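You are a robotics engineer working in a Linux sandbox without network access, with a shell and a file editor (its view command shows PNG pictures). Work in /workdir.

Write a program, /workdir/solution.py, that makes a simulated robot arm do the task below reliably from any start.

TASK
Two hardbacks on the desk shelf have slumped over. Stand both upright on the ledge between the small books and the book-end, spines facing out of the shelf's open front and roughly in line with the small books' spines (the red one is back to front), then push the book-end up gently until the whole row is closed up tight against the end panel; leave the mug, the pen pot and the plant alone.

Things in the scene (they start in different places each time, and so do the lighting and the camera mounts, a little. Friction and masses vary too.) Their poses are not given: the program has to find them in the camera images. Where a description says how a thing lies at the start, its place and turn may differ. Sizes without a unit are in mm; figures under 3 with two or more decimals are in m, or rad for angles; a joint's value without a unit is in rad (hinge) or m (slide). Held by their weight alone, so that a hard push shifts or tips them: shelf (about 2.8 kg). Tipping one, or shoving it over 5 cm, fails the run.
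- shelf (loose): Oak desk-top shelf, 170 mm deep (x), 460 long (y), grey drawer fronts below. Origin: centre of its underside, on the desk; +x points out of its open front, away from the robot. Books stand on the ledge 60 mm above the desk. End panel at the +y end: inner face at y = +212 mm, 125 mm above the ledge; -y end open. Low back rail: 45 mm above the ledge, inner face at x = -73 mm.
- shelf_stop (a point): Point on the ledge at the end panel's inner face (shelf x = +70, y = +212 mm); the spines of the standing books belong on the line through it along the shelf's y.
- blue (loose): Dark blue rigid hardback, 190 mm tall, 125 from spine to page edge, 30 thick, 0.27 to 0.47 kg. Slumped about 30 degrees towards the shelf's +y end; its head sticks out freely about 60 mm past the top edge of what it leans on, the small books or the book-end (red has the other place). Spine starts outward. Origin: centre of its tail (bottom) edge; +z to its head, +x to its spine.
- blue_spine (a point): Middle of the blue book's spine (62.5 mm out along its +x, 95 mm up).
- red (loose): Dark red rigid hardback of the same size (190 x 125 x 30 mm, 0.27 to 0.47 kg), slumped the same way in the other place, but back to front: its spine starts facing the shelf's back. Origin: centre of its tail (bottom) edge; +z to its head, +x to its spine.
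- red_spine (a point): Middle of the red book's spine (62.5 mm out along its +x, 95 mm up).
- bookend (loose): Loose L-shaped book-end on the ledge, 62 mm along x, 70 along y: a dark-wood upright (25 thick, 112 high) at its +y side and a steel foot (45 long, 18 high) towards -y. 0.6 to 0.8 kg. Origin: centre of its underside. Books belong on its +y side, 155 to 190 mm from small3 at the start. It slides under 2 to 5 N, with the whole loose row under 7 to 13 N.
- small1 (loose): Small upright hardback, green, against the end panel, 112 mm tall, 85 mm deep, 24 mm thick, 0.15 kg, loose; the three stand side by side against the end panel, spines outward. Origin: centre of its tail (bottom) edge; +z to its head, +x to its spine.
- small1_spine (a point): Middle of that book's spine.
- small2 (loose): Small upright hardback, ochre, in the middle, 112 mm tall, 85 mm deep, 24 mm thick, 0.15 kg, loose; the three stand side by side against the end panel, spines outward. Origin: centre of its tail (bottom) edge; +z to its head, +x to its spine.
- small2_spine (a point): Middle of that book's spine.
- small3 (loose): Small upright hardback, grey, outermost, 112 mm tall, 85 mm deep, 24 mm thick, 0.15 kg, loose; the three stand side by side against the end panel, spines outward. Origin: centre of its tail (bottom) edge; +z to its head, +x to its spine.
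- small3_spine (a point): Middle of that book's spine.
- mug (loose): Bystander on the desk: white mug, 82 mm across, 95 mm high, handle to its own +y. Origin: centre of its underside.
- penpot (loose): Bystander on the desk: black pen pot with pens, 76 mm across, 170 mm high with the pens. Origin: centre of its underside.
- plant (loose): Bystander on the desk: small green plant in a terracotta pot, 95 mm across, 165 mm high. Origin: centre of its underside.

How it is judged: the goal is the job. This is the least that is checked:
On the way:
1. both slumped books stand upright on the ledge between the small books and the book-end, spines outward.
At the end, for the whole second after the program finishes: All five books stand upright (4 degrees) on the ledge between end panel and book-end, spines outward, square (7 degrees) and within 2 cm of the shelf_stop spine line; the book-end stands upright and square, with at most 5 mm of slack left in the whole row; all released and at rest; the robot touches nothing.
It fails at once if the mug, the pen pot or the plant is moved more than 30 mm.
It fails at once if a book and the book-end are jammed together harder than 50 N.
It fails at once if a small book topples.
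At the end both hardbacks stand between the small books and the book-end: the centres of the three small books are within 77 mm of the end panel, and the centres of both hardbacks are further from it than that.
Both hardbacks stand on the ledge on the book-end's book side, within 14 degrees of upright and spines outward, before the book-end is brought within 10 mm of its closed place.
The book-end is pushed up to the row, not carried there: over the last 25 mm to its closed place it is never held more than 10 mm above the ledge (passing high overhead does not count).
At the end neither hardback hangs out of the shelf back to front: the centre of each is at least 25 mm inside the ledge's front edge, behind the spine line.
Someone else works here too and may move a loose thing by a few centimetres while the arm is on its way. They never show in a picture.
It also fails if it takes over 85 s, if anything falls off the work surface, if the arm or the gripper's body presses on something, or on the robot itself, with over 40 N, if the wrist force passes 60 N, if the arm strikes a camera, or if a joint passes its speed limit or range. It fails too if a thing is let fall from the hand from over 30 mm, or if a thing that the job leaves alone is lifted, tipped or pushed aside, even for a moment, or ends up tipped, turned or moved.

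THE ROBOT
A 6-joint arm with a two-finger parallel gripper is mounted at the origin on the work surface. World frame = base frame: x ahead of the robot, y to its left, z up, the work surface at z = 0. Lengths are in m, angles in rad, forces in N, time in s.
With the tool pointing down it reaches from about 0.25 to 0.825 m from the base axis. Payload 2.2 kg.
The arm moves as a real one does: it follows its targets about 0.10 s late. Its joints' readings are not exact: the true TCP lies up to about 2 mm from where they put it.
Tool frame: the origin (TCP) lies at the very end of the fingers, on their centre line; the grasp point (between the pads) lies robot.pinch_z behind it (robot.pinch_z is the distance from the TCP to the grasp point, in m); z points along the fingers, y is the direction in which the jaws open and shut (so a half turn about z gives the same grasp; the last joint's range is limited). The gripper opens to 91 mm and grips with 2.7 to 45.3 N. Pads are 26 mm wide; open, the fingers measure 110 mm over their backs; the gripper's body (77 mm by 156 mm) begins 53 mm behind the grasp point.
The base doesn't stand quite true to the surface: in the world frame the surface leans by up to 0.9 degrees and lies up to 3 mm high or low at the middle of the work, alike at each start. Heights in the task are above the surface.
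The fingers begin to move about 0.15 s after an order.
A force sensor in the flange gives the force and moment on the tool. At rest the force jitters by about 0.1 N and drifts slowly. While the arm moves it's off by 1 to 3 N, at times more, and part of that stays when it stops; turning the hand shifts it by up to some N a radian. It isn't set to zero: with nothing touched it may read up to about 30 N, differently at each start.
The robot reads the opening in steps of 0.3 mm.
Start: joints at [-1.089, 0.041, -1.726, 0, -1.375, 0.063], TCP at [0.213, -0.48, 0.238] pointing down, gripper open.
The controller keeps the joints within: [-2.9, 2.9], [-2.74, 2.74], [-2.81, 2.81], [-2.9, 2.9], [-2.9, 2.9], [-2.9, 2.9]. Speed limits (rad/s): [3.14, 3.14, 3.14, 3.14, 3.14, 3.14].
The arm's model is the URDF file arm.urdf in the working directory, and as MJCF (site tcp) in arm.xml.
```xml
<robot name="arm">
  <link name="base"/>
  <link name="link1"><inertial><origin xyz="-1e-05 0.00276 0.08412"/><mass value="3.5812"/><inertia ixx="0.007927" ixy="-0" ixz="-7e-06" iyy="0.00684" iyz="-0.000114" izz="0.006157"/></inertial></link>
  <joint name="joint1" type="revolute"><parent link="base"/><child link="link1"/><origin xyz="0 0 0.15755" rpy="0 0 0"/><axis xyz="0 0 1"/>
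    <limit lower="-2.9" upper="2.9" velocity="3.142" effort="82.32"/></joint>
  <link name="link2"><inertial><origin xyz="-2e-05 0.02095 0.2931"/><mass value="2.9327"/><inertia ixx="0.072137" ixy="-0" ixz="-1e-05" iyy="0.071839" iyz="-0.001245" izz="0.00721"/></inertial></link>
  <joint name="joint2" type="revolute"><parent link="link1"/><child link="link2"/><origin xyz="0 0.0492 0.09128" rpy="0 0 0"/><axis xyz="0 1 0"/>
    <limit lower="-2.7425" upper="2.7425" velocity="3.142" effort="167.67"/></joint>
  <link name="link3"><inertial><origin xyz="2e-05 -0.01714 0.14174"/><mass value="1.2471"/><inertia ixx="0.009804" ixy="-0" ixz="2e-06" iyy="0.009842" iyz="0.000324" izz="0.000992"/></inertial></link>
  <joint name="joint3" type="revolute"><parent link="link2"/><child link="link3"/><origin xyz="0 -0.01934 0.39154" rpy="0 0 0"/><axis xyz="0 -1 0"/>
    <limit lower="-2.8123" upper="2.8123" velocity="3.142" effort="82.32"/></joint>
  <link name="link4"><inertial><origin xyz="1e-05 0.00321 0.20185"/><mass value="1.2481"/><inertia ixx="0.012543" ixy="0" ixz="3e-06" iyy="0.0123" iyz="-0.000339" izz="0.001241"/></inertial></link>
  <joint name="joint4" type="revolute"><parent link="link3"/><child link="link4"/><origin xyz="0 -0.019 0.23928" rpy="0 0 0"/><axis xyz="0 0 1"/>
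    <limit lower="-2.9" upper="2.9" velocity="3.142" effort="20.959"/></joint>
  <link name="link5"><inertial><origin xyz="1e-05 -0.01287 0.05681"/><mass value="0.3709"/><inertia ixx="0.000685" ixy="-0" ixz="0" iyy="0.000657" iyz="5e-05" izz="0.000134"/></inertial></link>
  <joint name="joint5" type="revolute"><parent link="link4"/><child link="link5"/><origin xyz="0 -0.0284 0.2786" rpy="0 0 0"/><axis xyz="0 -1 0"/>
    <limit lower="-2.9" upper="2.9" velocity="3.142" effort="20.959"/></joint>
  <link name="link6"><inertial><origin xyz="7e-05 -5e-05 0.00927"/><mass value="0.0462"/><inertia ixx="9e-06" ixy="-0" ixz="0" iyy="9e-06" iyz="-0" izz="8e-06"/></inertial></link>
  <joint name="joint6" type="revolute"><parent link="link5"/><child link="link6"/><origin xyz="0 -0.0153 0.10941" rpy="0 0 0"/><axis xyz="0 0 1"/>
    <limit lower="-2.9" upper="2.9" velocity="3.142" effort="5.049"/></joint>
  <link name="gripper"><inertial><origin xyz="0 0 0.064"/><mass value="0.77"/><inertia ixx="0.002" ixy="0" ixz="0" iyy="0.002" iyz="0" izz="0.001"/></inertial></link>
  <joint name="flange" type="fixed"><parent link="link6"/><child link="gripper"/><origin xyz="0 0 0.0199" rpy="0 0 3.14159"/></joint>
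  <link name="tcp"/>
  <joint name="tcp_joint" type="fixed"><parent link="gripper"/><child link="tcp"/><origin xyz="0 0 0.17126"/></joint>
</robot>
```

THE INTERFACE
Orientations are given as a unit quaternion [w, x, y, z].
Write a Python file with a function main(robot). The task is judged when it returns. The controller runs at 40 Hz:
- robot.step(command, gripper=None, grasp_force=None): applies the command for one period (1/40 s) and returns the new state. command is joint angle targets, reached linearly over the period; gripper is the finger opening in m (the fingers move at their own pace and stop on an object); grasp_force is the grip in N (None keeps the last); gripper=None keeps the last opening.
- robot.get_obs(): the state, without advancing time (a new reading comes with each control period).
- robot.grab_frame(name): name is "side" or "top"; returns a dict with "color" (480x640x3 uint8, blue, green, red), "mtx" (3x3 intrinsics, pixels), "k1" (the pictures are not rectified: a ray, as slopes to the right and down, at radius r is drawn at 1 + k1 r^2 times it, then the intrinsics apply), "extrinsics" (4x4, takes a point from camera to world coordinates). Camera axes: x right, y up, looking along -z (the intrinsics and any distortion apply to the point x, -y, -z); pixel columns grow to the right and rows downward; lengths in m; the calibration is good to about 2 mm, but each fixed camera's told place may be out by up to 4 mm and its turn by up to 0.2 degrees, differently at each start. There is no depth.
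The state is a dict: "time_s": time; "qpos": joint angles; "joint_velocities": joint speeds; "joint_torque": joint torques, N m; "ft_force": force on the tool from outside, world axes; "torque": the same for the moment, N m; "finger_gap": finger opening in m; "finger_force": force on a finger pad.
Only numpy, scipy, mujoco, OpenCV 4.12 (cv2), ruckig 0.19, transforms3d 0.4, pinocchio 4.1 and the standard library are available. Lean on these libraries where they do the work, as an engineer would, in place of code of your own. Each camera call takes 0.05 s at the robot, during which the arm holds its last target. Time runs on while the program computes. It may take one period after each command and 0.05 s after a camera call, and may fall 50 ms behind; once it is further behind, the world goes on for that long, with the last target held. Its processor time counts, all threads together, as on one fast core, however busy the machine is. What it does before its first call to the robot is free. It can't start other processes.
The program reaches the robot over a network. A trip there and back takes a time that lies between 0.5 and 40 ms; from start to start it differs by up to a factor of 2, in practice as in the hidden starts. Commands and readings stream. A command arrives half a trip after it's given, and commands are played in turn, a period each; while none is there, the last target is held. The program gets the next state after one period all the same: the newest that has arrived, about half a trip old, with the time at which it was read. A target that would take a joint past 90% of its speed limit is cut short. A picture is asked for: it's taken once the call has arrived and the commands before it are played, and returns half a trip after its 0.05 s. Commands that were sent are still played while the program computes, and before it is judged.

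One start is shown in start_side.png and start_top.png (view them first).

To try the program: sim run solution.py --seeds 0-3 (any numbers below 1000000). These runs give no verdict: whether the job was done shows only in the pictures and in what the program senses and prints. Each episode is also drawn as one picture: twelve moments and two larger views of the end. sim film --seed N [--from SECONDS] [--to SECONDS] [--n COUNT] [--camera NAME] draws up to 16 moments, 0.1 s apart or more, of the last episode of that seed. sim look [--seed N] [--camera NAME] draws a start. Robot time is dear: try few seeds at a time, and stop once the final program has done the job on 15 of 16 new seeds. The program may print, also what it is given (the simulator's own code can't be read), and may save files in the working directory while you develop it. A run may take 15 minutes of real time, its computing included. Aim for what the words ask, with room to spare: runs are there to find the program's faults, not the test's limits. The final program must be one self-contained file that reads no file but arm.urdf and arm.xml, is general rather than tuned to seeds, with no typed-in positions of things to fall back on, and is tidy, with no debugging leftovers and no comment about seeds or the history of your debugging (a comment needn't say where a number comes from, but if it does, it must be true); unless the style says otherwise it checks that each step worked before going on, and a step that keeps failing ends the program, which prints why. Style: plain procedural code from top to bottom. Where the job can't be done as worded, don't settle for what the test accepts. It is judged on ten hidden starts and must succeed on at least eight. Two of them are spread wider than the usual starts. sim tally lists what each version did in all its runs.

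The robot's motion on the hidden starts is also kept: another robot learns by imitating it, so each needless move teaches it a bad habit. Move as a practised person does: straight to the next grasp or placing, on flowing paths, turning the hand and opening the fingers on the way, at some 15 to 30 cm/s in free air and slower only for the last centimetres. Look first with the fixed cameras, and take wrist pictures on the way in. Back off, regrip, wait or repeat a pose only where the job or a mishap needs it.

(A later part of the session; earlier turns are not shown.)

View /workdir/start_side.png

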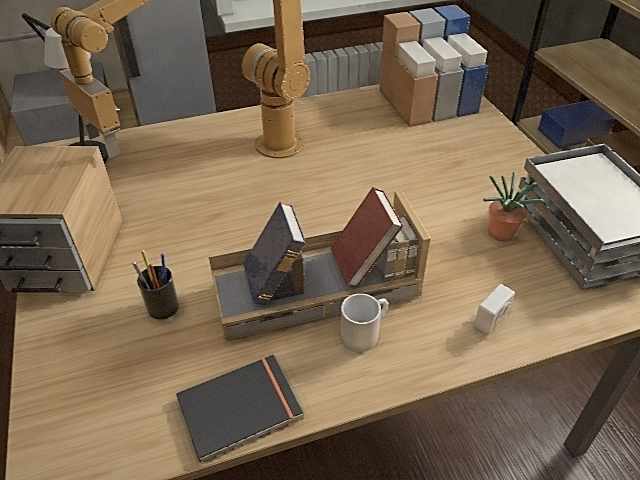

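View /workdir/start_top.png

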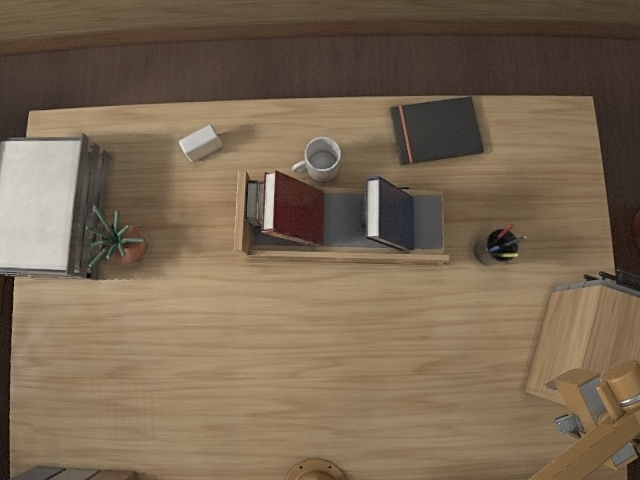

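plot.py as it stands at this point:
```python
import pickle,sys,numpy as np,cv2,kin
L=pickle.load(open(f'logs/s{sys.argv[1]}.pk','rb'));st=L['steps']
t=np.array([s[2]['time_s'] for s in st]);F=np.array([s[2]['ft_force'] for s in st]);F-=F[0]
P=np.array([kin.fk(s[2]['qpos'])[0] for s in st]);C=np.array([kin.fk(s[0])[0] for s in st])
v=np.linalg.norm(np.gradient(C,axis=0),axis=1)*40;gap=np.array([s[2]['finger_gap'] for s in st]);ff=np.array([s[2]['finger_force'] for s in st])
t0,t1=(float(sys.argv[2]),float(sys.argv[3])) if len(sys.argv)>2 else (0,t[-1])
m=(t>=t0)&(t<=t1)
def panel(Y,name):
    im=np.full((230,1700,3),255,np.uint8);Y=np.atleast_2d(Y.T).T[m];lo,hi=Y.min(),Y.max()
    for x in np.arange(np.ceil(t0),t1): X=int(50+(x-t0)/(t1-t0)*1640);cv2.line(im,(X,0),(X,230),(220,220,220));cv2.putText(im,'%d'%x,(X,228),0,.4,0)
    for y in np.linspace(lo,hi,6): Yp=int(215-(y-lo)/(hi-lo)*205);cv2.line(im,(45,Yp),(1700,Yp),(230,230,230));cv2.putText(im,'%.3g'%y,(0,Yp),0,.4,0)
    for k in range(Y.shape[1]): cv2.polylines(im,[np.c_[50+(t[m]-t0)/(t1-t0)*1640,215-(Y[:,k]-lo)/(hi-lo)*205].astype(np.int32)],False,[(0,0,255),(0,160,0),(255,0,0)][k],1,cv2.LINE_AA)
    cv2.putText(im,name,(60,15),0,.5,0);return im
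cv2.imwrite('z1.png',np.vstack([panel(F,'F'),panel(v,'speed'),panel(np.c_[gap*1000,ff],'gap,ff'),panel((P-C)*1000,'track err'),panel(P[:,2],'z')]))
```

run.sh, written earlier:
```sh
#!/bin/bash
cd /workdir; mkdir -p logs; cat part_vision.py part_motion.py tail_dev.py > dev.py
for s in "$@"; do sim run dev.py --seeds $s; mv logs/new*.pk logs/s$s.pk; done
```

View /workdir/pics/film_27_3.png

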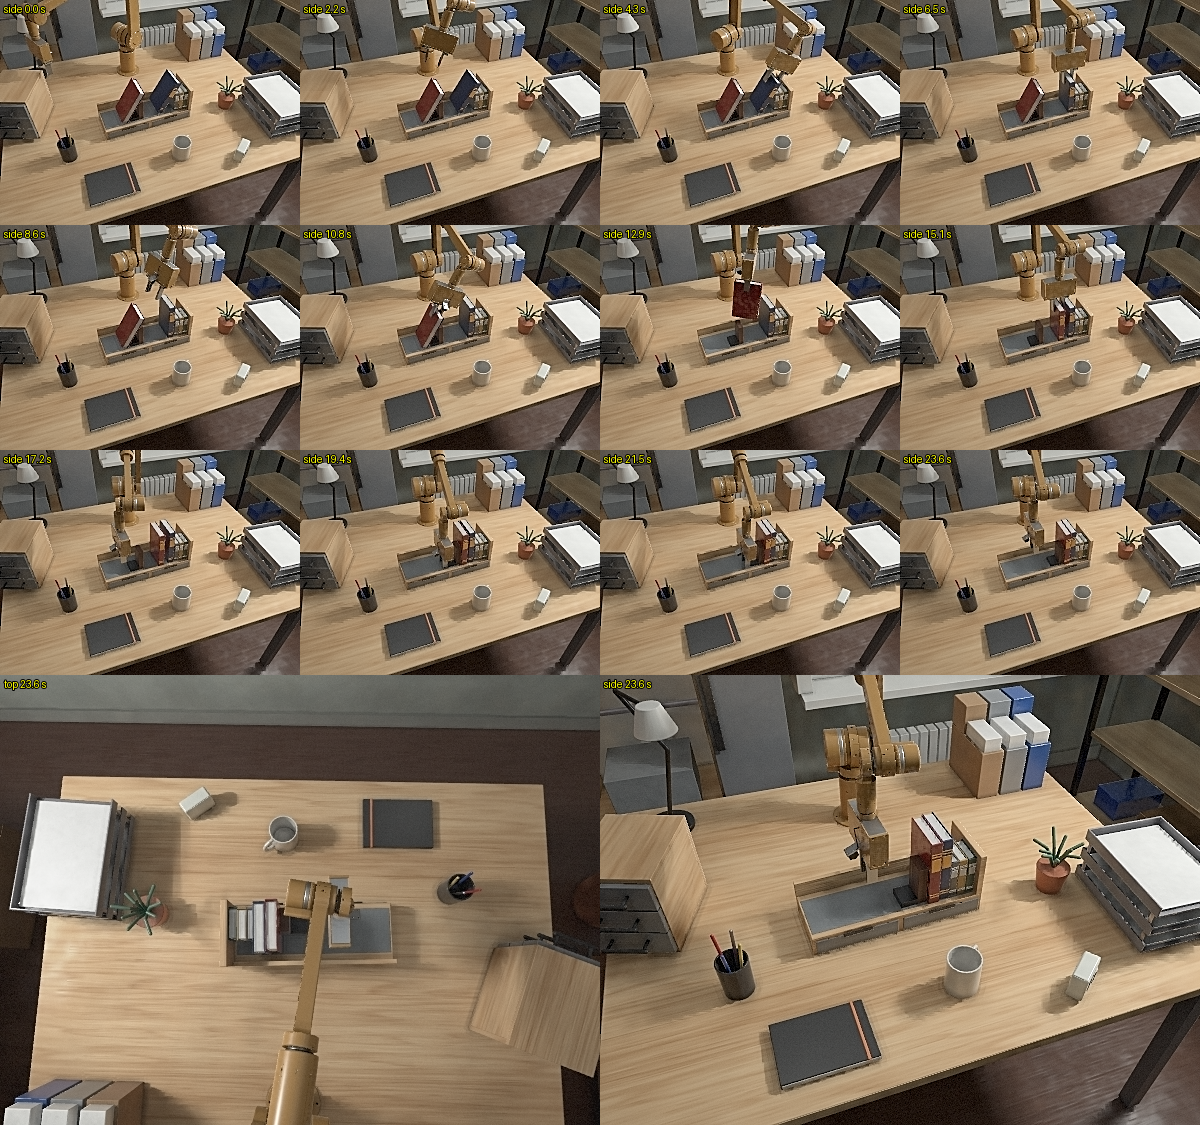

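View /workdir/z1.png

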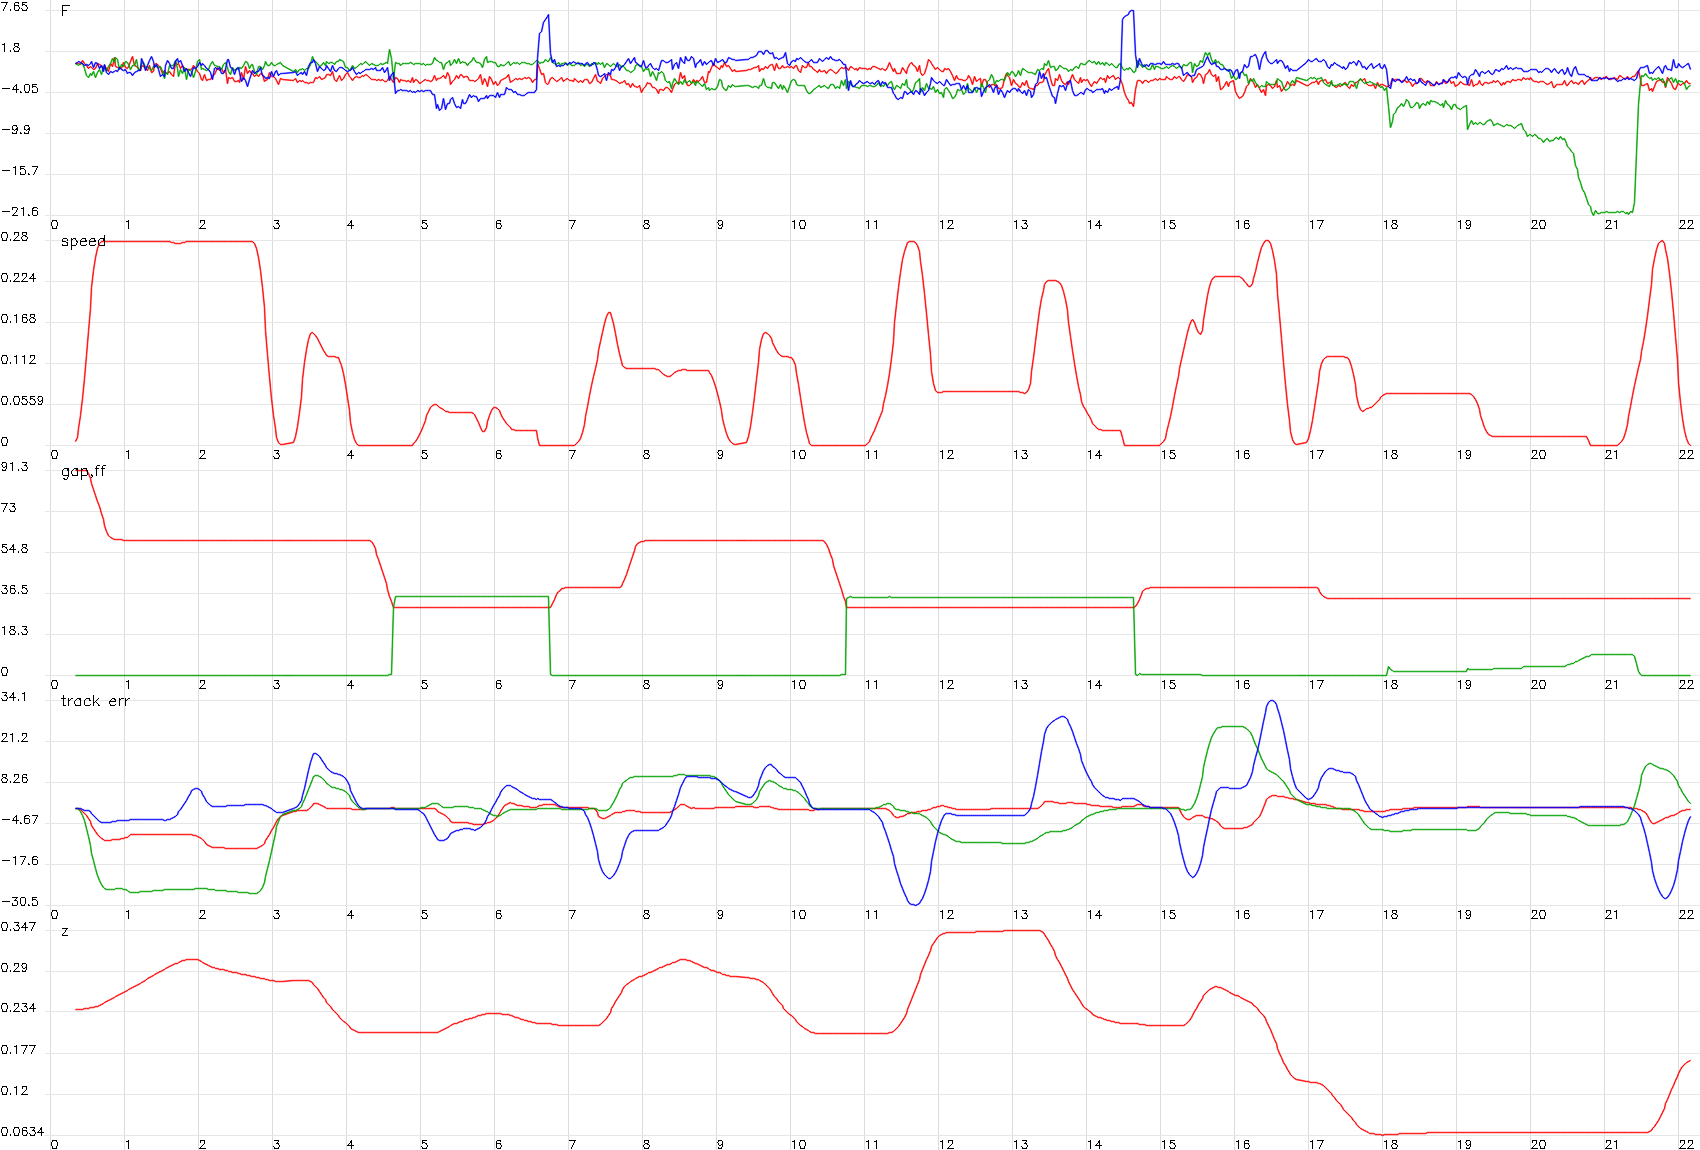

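```bash
cd /workdir; ./run.sh 0 6 1 14
```

```text
seed 0: ran (23.82 s, 0.35 s of it while the program computed)
  peaks (forces smoothed over 0.04 s; joint_speed as a share of its limit): {'wrist_N': 19.76, 'joint_speed': 0.71}
  printed:
    0.00 survey she[518.4,45.4,-14.0] inn[18.3,61.0,0.1,29.9] out[-3.9,-131.3,-0.6,29.7] boo[20.3,-63.9,-0.8] {shelf=0.888 bookend=0.864 inner=0.905 outer=0.869}
    0.00 inner ({pick_tu=0 place_t=1 slant=0 skew=0 away=0 first=0.803 last=-2.57 cost=0},{pick_tu=1 place_t=1 slant=-0 skew=0 away=0 first=-2.5 last=-2.65 cost=0})
    0.00 approach
    3.63 look she[518.3,45.4,-13.9] inn[18.6,61.0,0.2,30.0] out[-3.9,-131.3,-0.6,29.7] boo[20.3,-63.9,-0.8] {shelf=0.886 inner=0.898}
    4.65 close
    5.35 carry 0.03
    8.82 touch 5.97e-05
    9.32 approach
    10.65 look she[518.2,45.3,-13.8] inn[7.5,117.0,0.0,0.0] out[-4.0,-131.2,-0.7,29.7] boo[20.3,-63.9,-0.8] {shelf=0.853 outer=0.857}
    11.67 close
    12.37 carry 0.03
    14.79 touch -0.000911
    15.29 to bookend
    17.14 look she[518.3,45.5,-13.9] inn[12.3,119.6,-0.0,-0.8] out[9.8,67.3,-0.2,0.4] boo[21.6,-63.7,-1.0] {shelf=0.874 bookend=0.95 inner=0.896 outer=0.826}
    17.14 push 0.109
    20.96 pushed False 0.00401
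    22.33 look she[518.2,45.5,-13.9] inn[12.2,125.9,-0.3,-0.8] out[10.1,96.0,-0.2,-0.7] boo[21.3,44.1,-0.7] {shelf=0.877 bookend=0.792 inner=0.855 outer=0.88}
seed 0 drawn, picture: /workdir/pics/film_28_0.png
1 run
seed 6: ran (23.88 s, 0.43 s of it while the program computed)
  peaks (forces smoothed over 0.04 s; joint_speed as a share of its limit): {'wrist_N': 19.32, 'joint_speed': 0.82}
  printed:
    Stopped: lost
    0.00 survey she[506.1,-136.3,-3.4] inn[1.6,61.4,-0.4,29.9] out[17.8,-128.2,-0.0,29.6] boo[56.8,-63.9,-0.9] {shelf=0.884 bookend=0.742 inner=0.837 outer=0.925}
    0.00 outer ({pick_tu=0 place_t=0 slant=0 skew=0 away=0 first=0.516 last=0.0794 cost=0},{pick_tu=0 place_t=-1 slant=0.419 skew=0.0765 away=1 first=0.178 last=2.94 cost=17.9})
    0.00 approach
    3.00 look she[506.1,-136.4,-3.4] inn[1.7,61.3,-0.5,30.0] out[17.8,-128.2,-0.0,29.6] boo[56.8,-63.9,-0.9] {shelf=0.871 inner=0.836}
    4.03 close
    4.72 carry 0.03
    6.42 touch -0.00116
    6.92 approach
    8.40 look she[505.9,-136.4,-3.3] inn[7.5,117.0,0.0,0.0] out[17.9,-128.2,-0.3,29.6] boo[56.8,-63.9,-0.9] {shelf=0.86 outer=0.938}
    9.43 close
    10.12 carry 0.03
    13.60 touch -0.00143
    14.10 to bookend
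    17.35 look she[505.8,-136.3,-3.5] inn[7.0,119.8,-0.1,-0.8] out[7.4,5.2,4.0,0.0] boo[56.9,-62.4,-3.1] {shelf=0.866 bookend=0.743 inner=0.802 outer=0.898}
    17.35 push 0.107
    20.98 pushed False 0.00182
    22.32 look she[505.8,-136.2,-3.4] inn[8.3,123.7,3.4,-1.0] out[12.4,92.3,3.3,-0.7] boo[56.6,42.1,-1.7] {shelf=0.867 bookend=0.435 inner=0.94 outer=0.551}
seed 6 drawn, picture: /workdir/pics/film_29_6.png
1 run
seed 1: ran (23.71 s, 0.24 s of it while the program computed)
  peaks (forces smoothed over 0.04 s; joint_speed as a share of its limit): {'wrist_N': 17.94, 'joint_speed': 0.83}
  printed:
    0.00 survey she[562.4,127.3,12.9] inn[2.9,61.6,-0.6,30.0] out[9.8,-140.8,-0.6,29.7] boo[37.6,-76.7,1.8] {shelf=0.957 bookend=0.933 inner=0.828 outer=0.8}
    0.00 inner ({pick_tu=1 place_t=0 slant=-0 skew=0 away=0 first=-2.55 last=0.245 cost=0},{pick_tu=0 place_t=0 slant=0 skew=0 away=0 first=0.34 last=0.162 cost=0})
    0.00 approach
    3.71 look she[562.4,127.3,12.9] inn[2.9,61.6,-0.5,30.1] out[9.8,-140.8,-0.6,29.7] boo[37.6,-76.7,1.8] {shelf=0.962 inner=0.823}
    4.73 close
    5.43 carry 0.03
    8.83 touch 0.00155
    9.33 approach
    10.66 look she[562.5,127.0,12.9] inn[7.5,117.0,0.0,0.0] out[9.9,-140.4,-0.4,29.7] boo[37.6,-76.7,1.8] {shelf=0.945 outer=0.805}
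    11.68 close
    12.38 carry 0.03
    14.76 touch 0.000713
    15.26 to bookend
    17.11 look she[562.2,127.2,12.8] inn[7.1,124.5,0.1,-0.7] out[9.2,70.1,-0.2,-0.5] boo[36.3,-75.0,3.4] {shelf=0.955 bookend=0.772 inner=0.917 outer=0.989}
    17.11 push 0.12
    20.86 pushed False 0.00117
    22.21 look she[562.2,127.2,12.9] inn[7.8,125.2,0.0,-0.4] out[9.1,96.0,0.3,-0.6] boo[36.9,44.9,-1.7] {shelf=0.964 bookend=0.807 inner=0.948 outer=0.933}
seed 1 drawn, picture: /workdir/pics/film_30_1.png
1 run
seed 14: ran (24.39 s, 0.2 s of it while the program computed)
  peaks (forces smoothed over 0.04 s; joint_speed as a share of its limit): {'wrist_N': 19.13, 'joint_speed': 0.82}
  printed:
    0.00 survey she[557.2,-30.1,10.4] inn[7.5,60.5,-0.6,30.2] out[10.5,-138.1,-0.3,29.5] boo[35.4,-72.8,1.4] {shelf=0.933 bookend=0.891 inner=0.771 outer=0.838}
    0.00 outer ({pick_tu=0 place_t=0 slant=0 skew=0 away=0 first=0.465 last=0.0303 cost=0},{pick_tu=0 place_t=-1 slant=0.419 skew=0 away=1 first=0.127 last=2.86 cost=10.3})
    0.00 approach
    3.14 look she[557.2,-30.1,10.4] inn[7.5,60.8,-0.6,30.2] out[10.5,-138.1,-0.3,29.5] boo[35.4,-72.8,1.4] {shelf=0.916 inner=0.774}
    4.17 close
    4.87 carry 0.03
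    6.59 touch -0.0016
    7.09 approach
    8.57 look she[557.1,-30.2,10.5] inn[7.5,117.0,0.0,0.0] out[10.6,-138.1,-0.4,29.7] boo[35.4,-72.8,1.4] {shelf=0.929 outer=0.803}
    9.58 close
    10.28 carry 0.03
    13.78 touch -0.00132
    14.28 to bookend
    17.56 look she[557.1,-30.1,10.4] inn[8.7,118.9,0.1,-0.5] out[5.9,-2.2,0.3,-0.4] boo[34.0,-71.1,1.5] {shelf=0.931 bookend=0.955 inner=0.942 outer=0.953}
    17.56 push 0.116
    21.50 pushed False 0.00424
    22.88 look she[557.0,-30.1,10.4] inn[9.9,127.3,0.4,-1.1] out[6.4,96.7,0.3,-1.1] boo[36.2,44.7,-0.0] {shelf=0.908 bookend=0.793 inner=0.966 outer=0.959}
seed 14 drawn, picture: /workdir/pics/film_31_14.png
1 run
```

View /workdir/pics/film_29_6.png

```bash
cd /workdir; cat > ov.py <<'E'
import pickle,sys,numpy as np,cv2,t1
S=t1.S
L=pickle.load(open(f'logs/s{sys.argv[1]}.pk','rb'));rows=[]
looks=[e for e in L['ev'] if e[2][0] in('look','survey')]
for k in sys.argv[2:]:
    i,nf,a=looks[int(k)]
    rows.append(np.hstack([t1.draw(S.make_view(n,f,q),a[1]) for _,n,f,q in L['frames'][nf-2:nf]]))
cv2.imwrite('z1.png',np.vstack(rows))
E
python3 ov.py 6 3 4
```

View /workdir/z1.png

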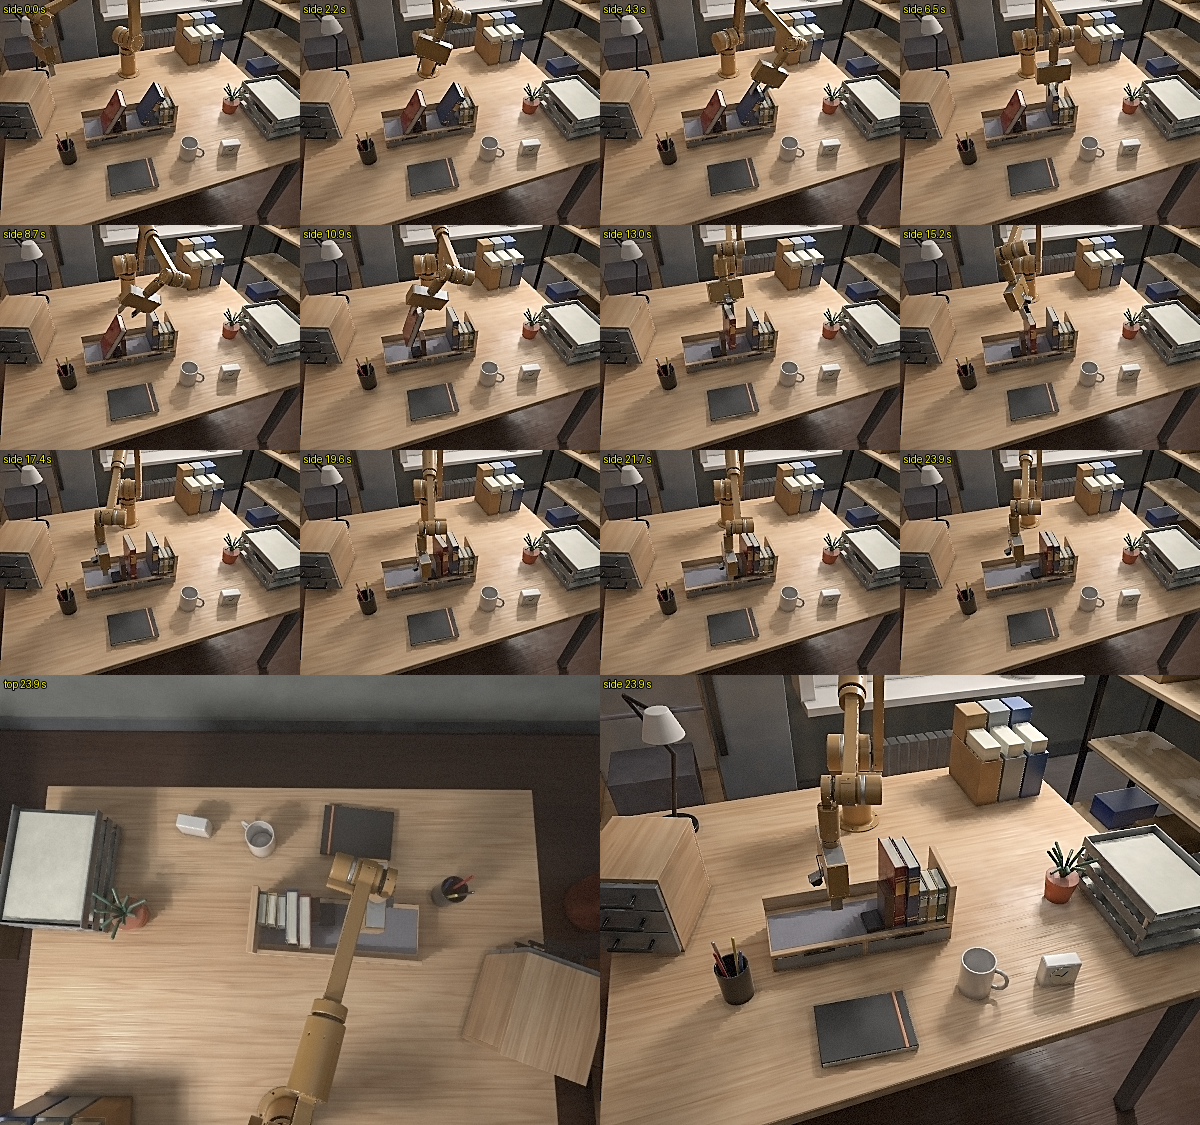

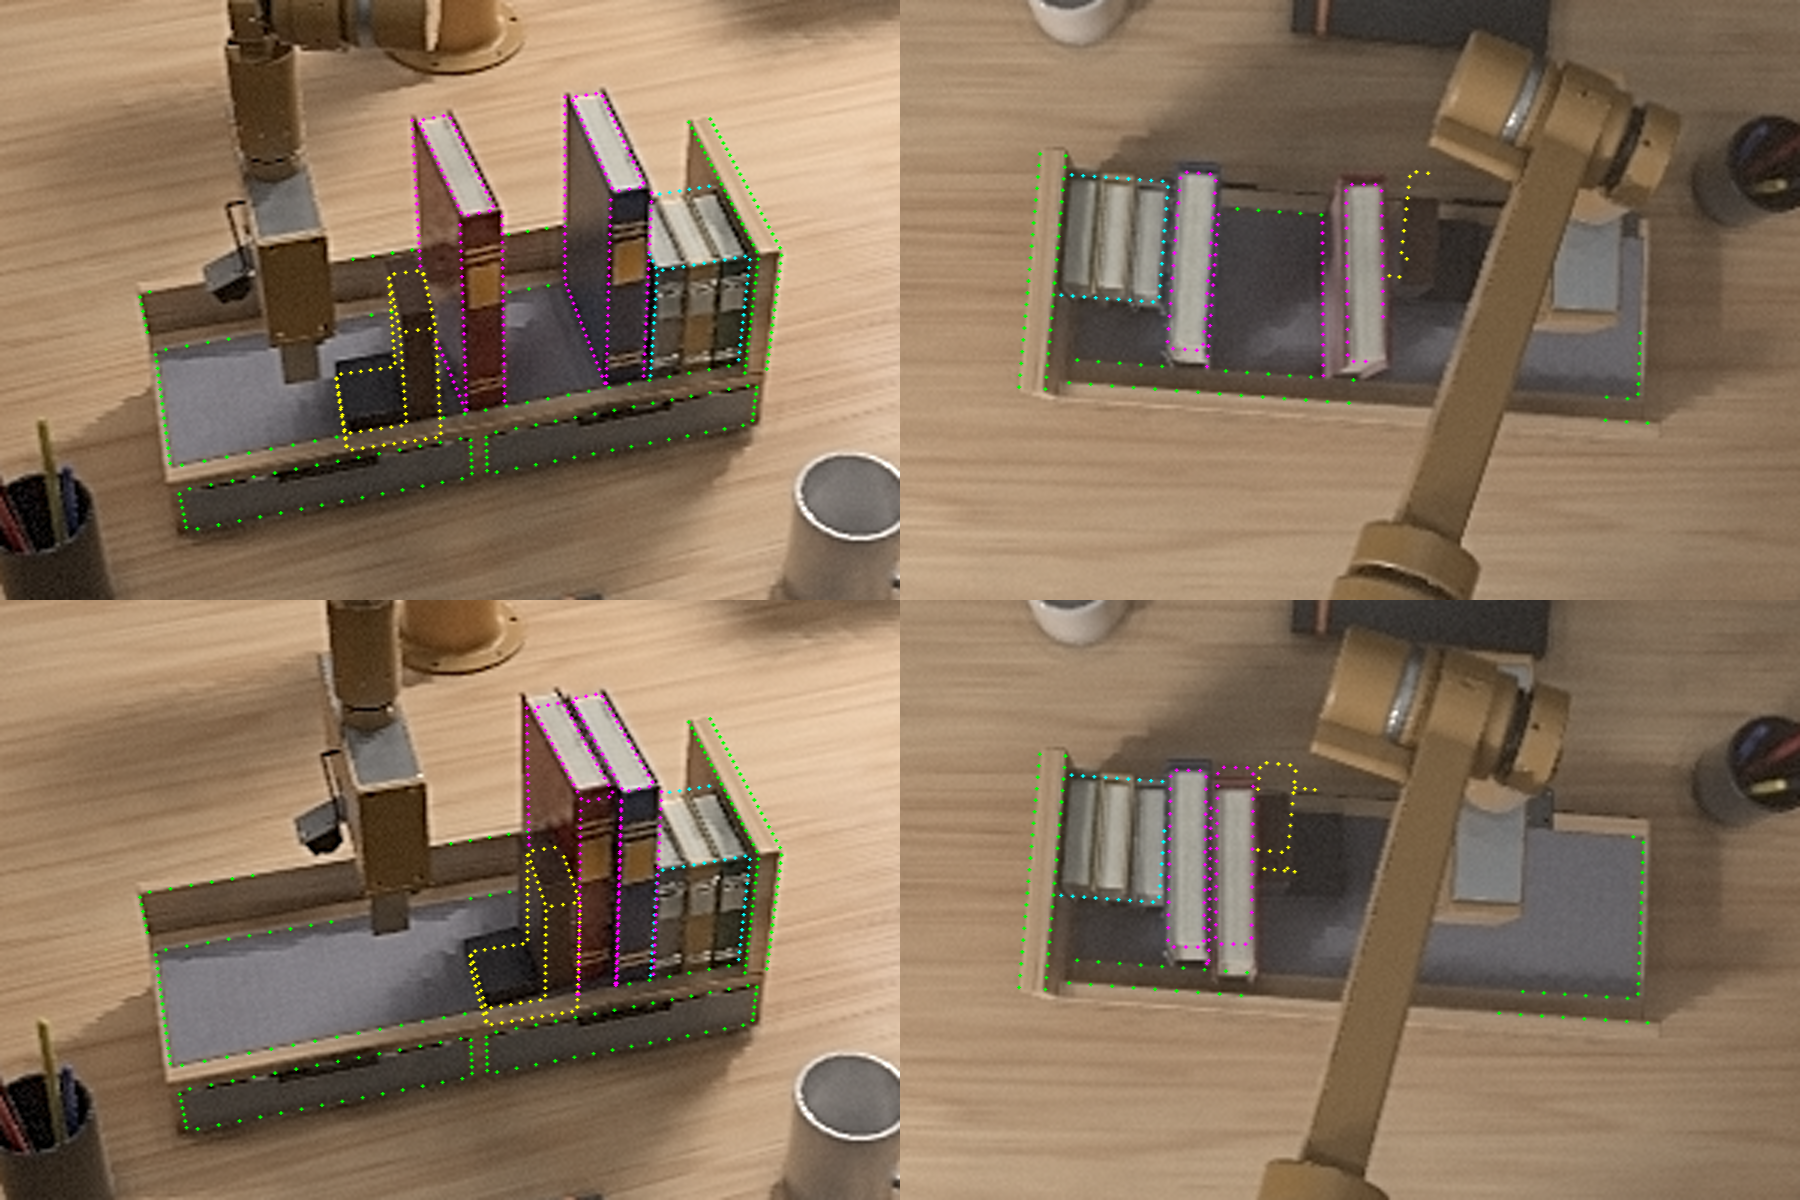

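```bash
cd /workdir; python3 plot.py 1; cat > dif.py <<'E'
import pickle,sys,numpy as np,cv2
ims=[]
for s in sys.argv[1:]:
    L=pickle.load(open(f'logs/s{s}.pk','rb'));f=[x[2]['color'] for x in L['frames'] if x[1]=='top']
    g=lambda a:cv2.cvtColor(a,cv2.COLOR_BGR2GRAY)
    im=np.dstack([g(f[0]),g(f[0]),g(f[-1])])[60:380,40:600].copy();cv2.putText(im,s,(5,20),0,.7,(0,255,255),2);ims.append(im)
while len(ims)%3: ims.append(ims[0]*0)
cv2.imwrite('z2.png',np.vstack([np.hstack(ims[i:i+3]) for i in range(0,len(ims),3)]))
E
python3 dif.py 3 0 6 1 14
```

View /workdir/z1.png

View /workdir/z2.png

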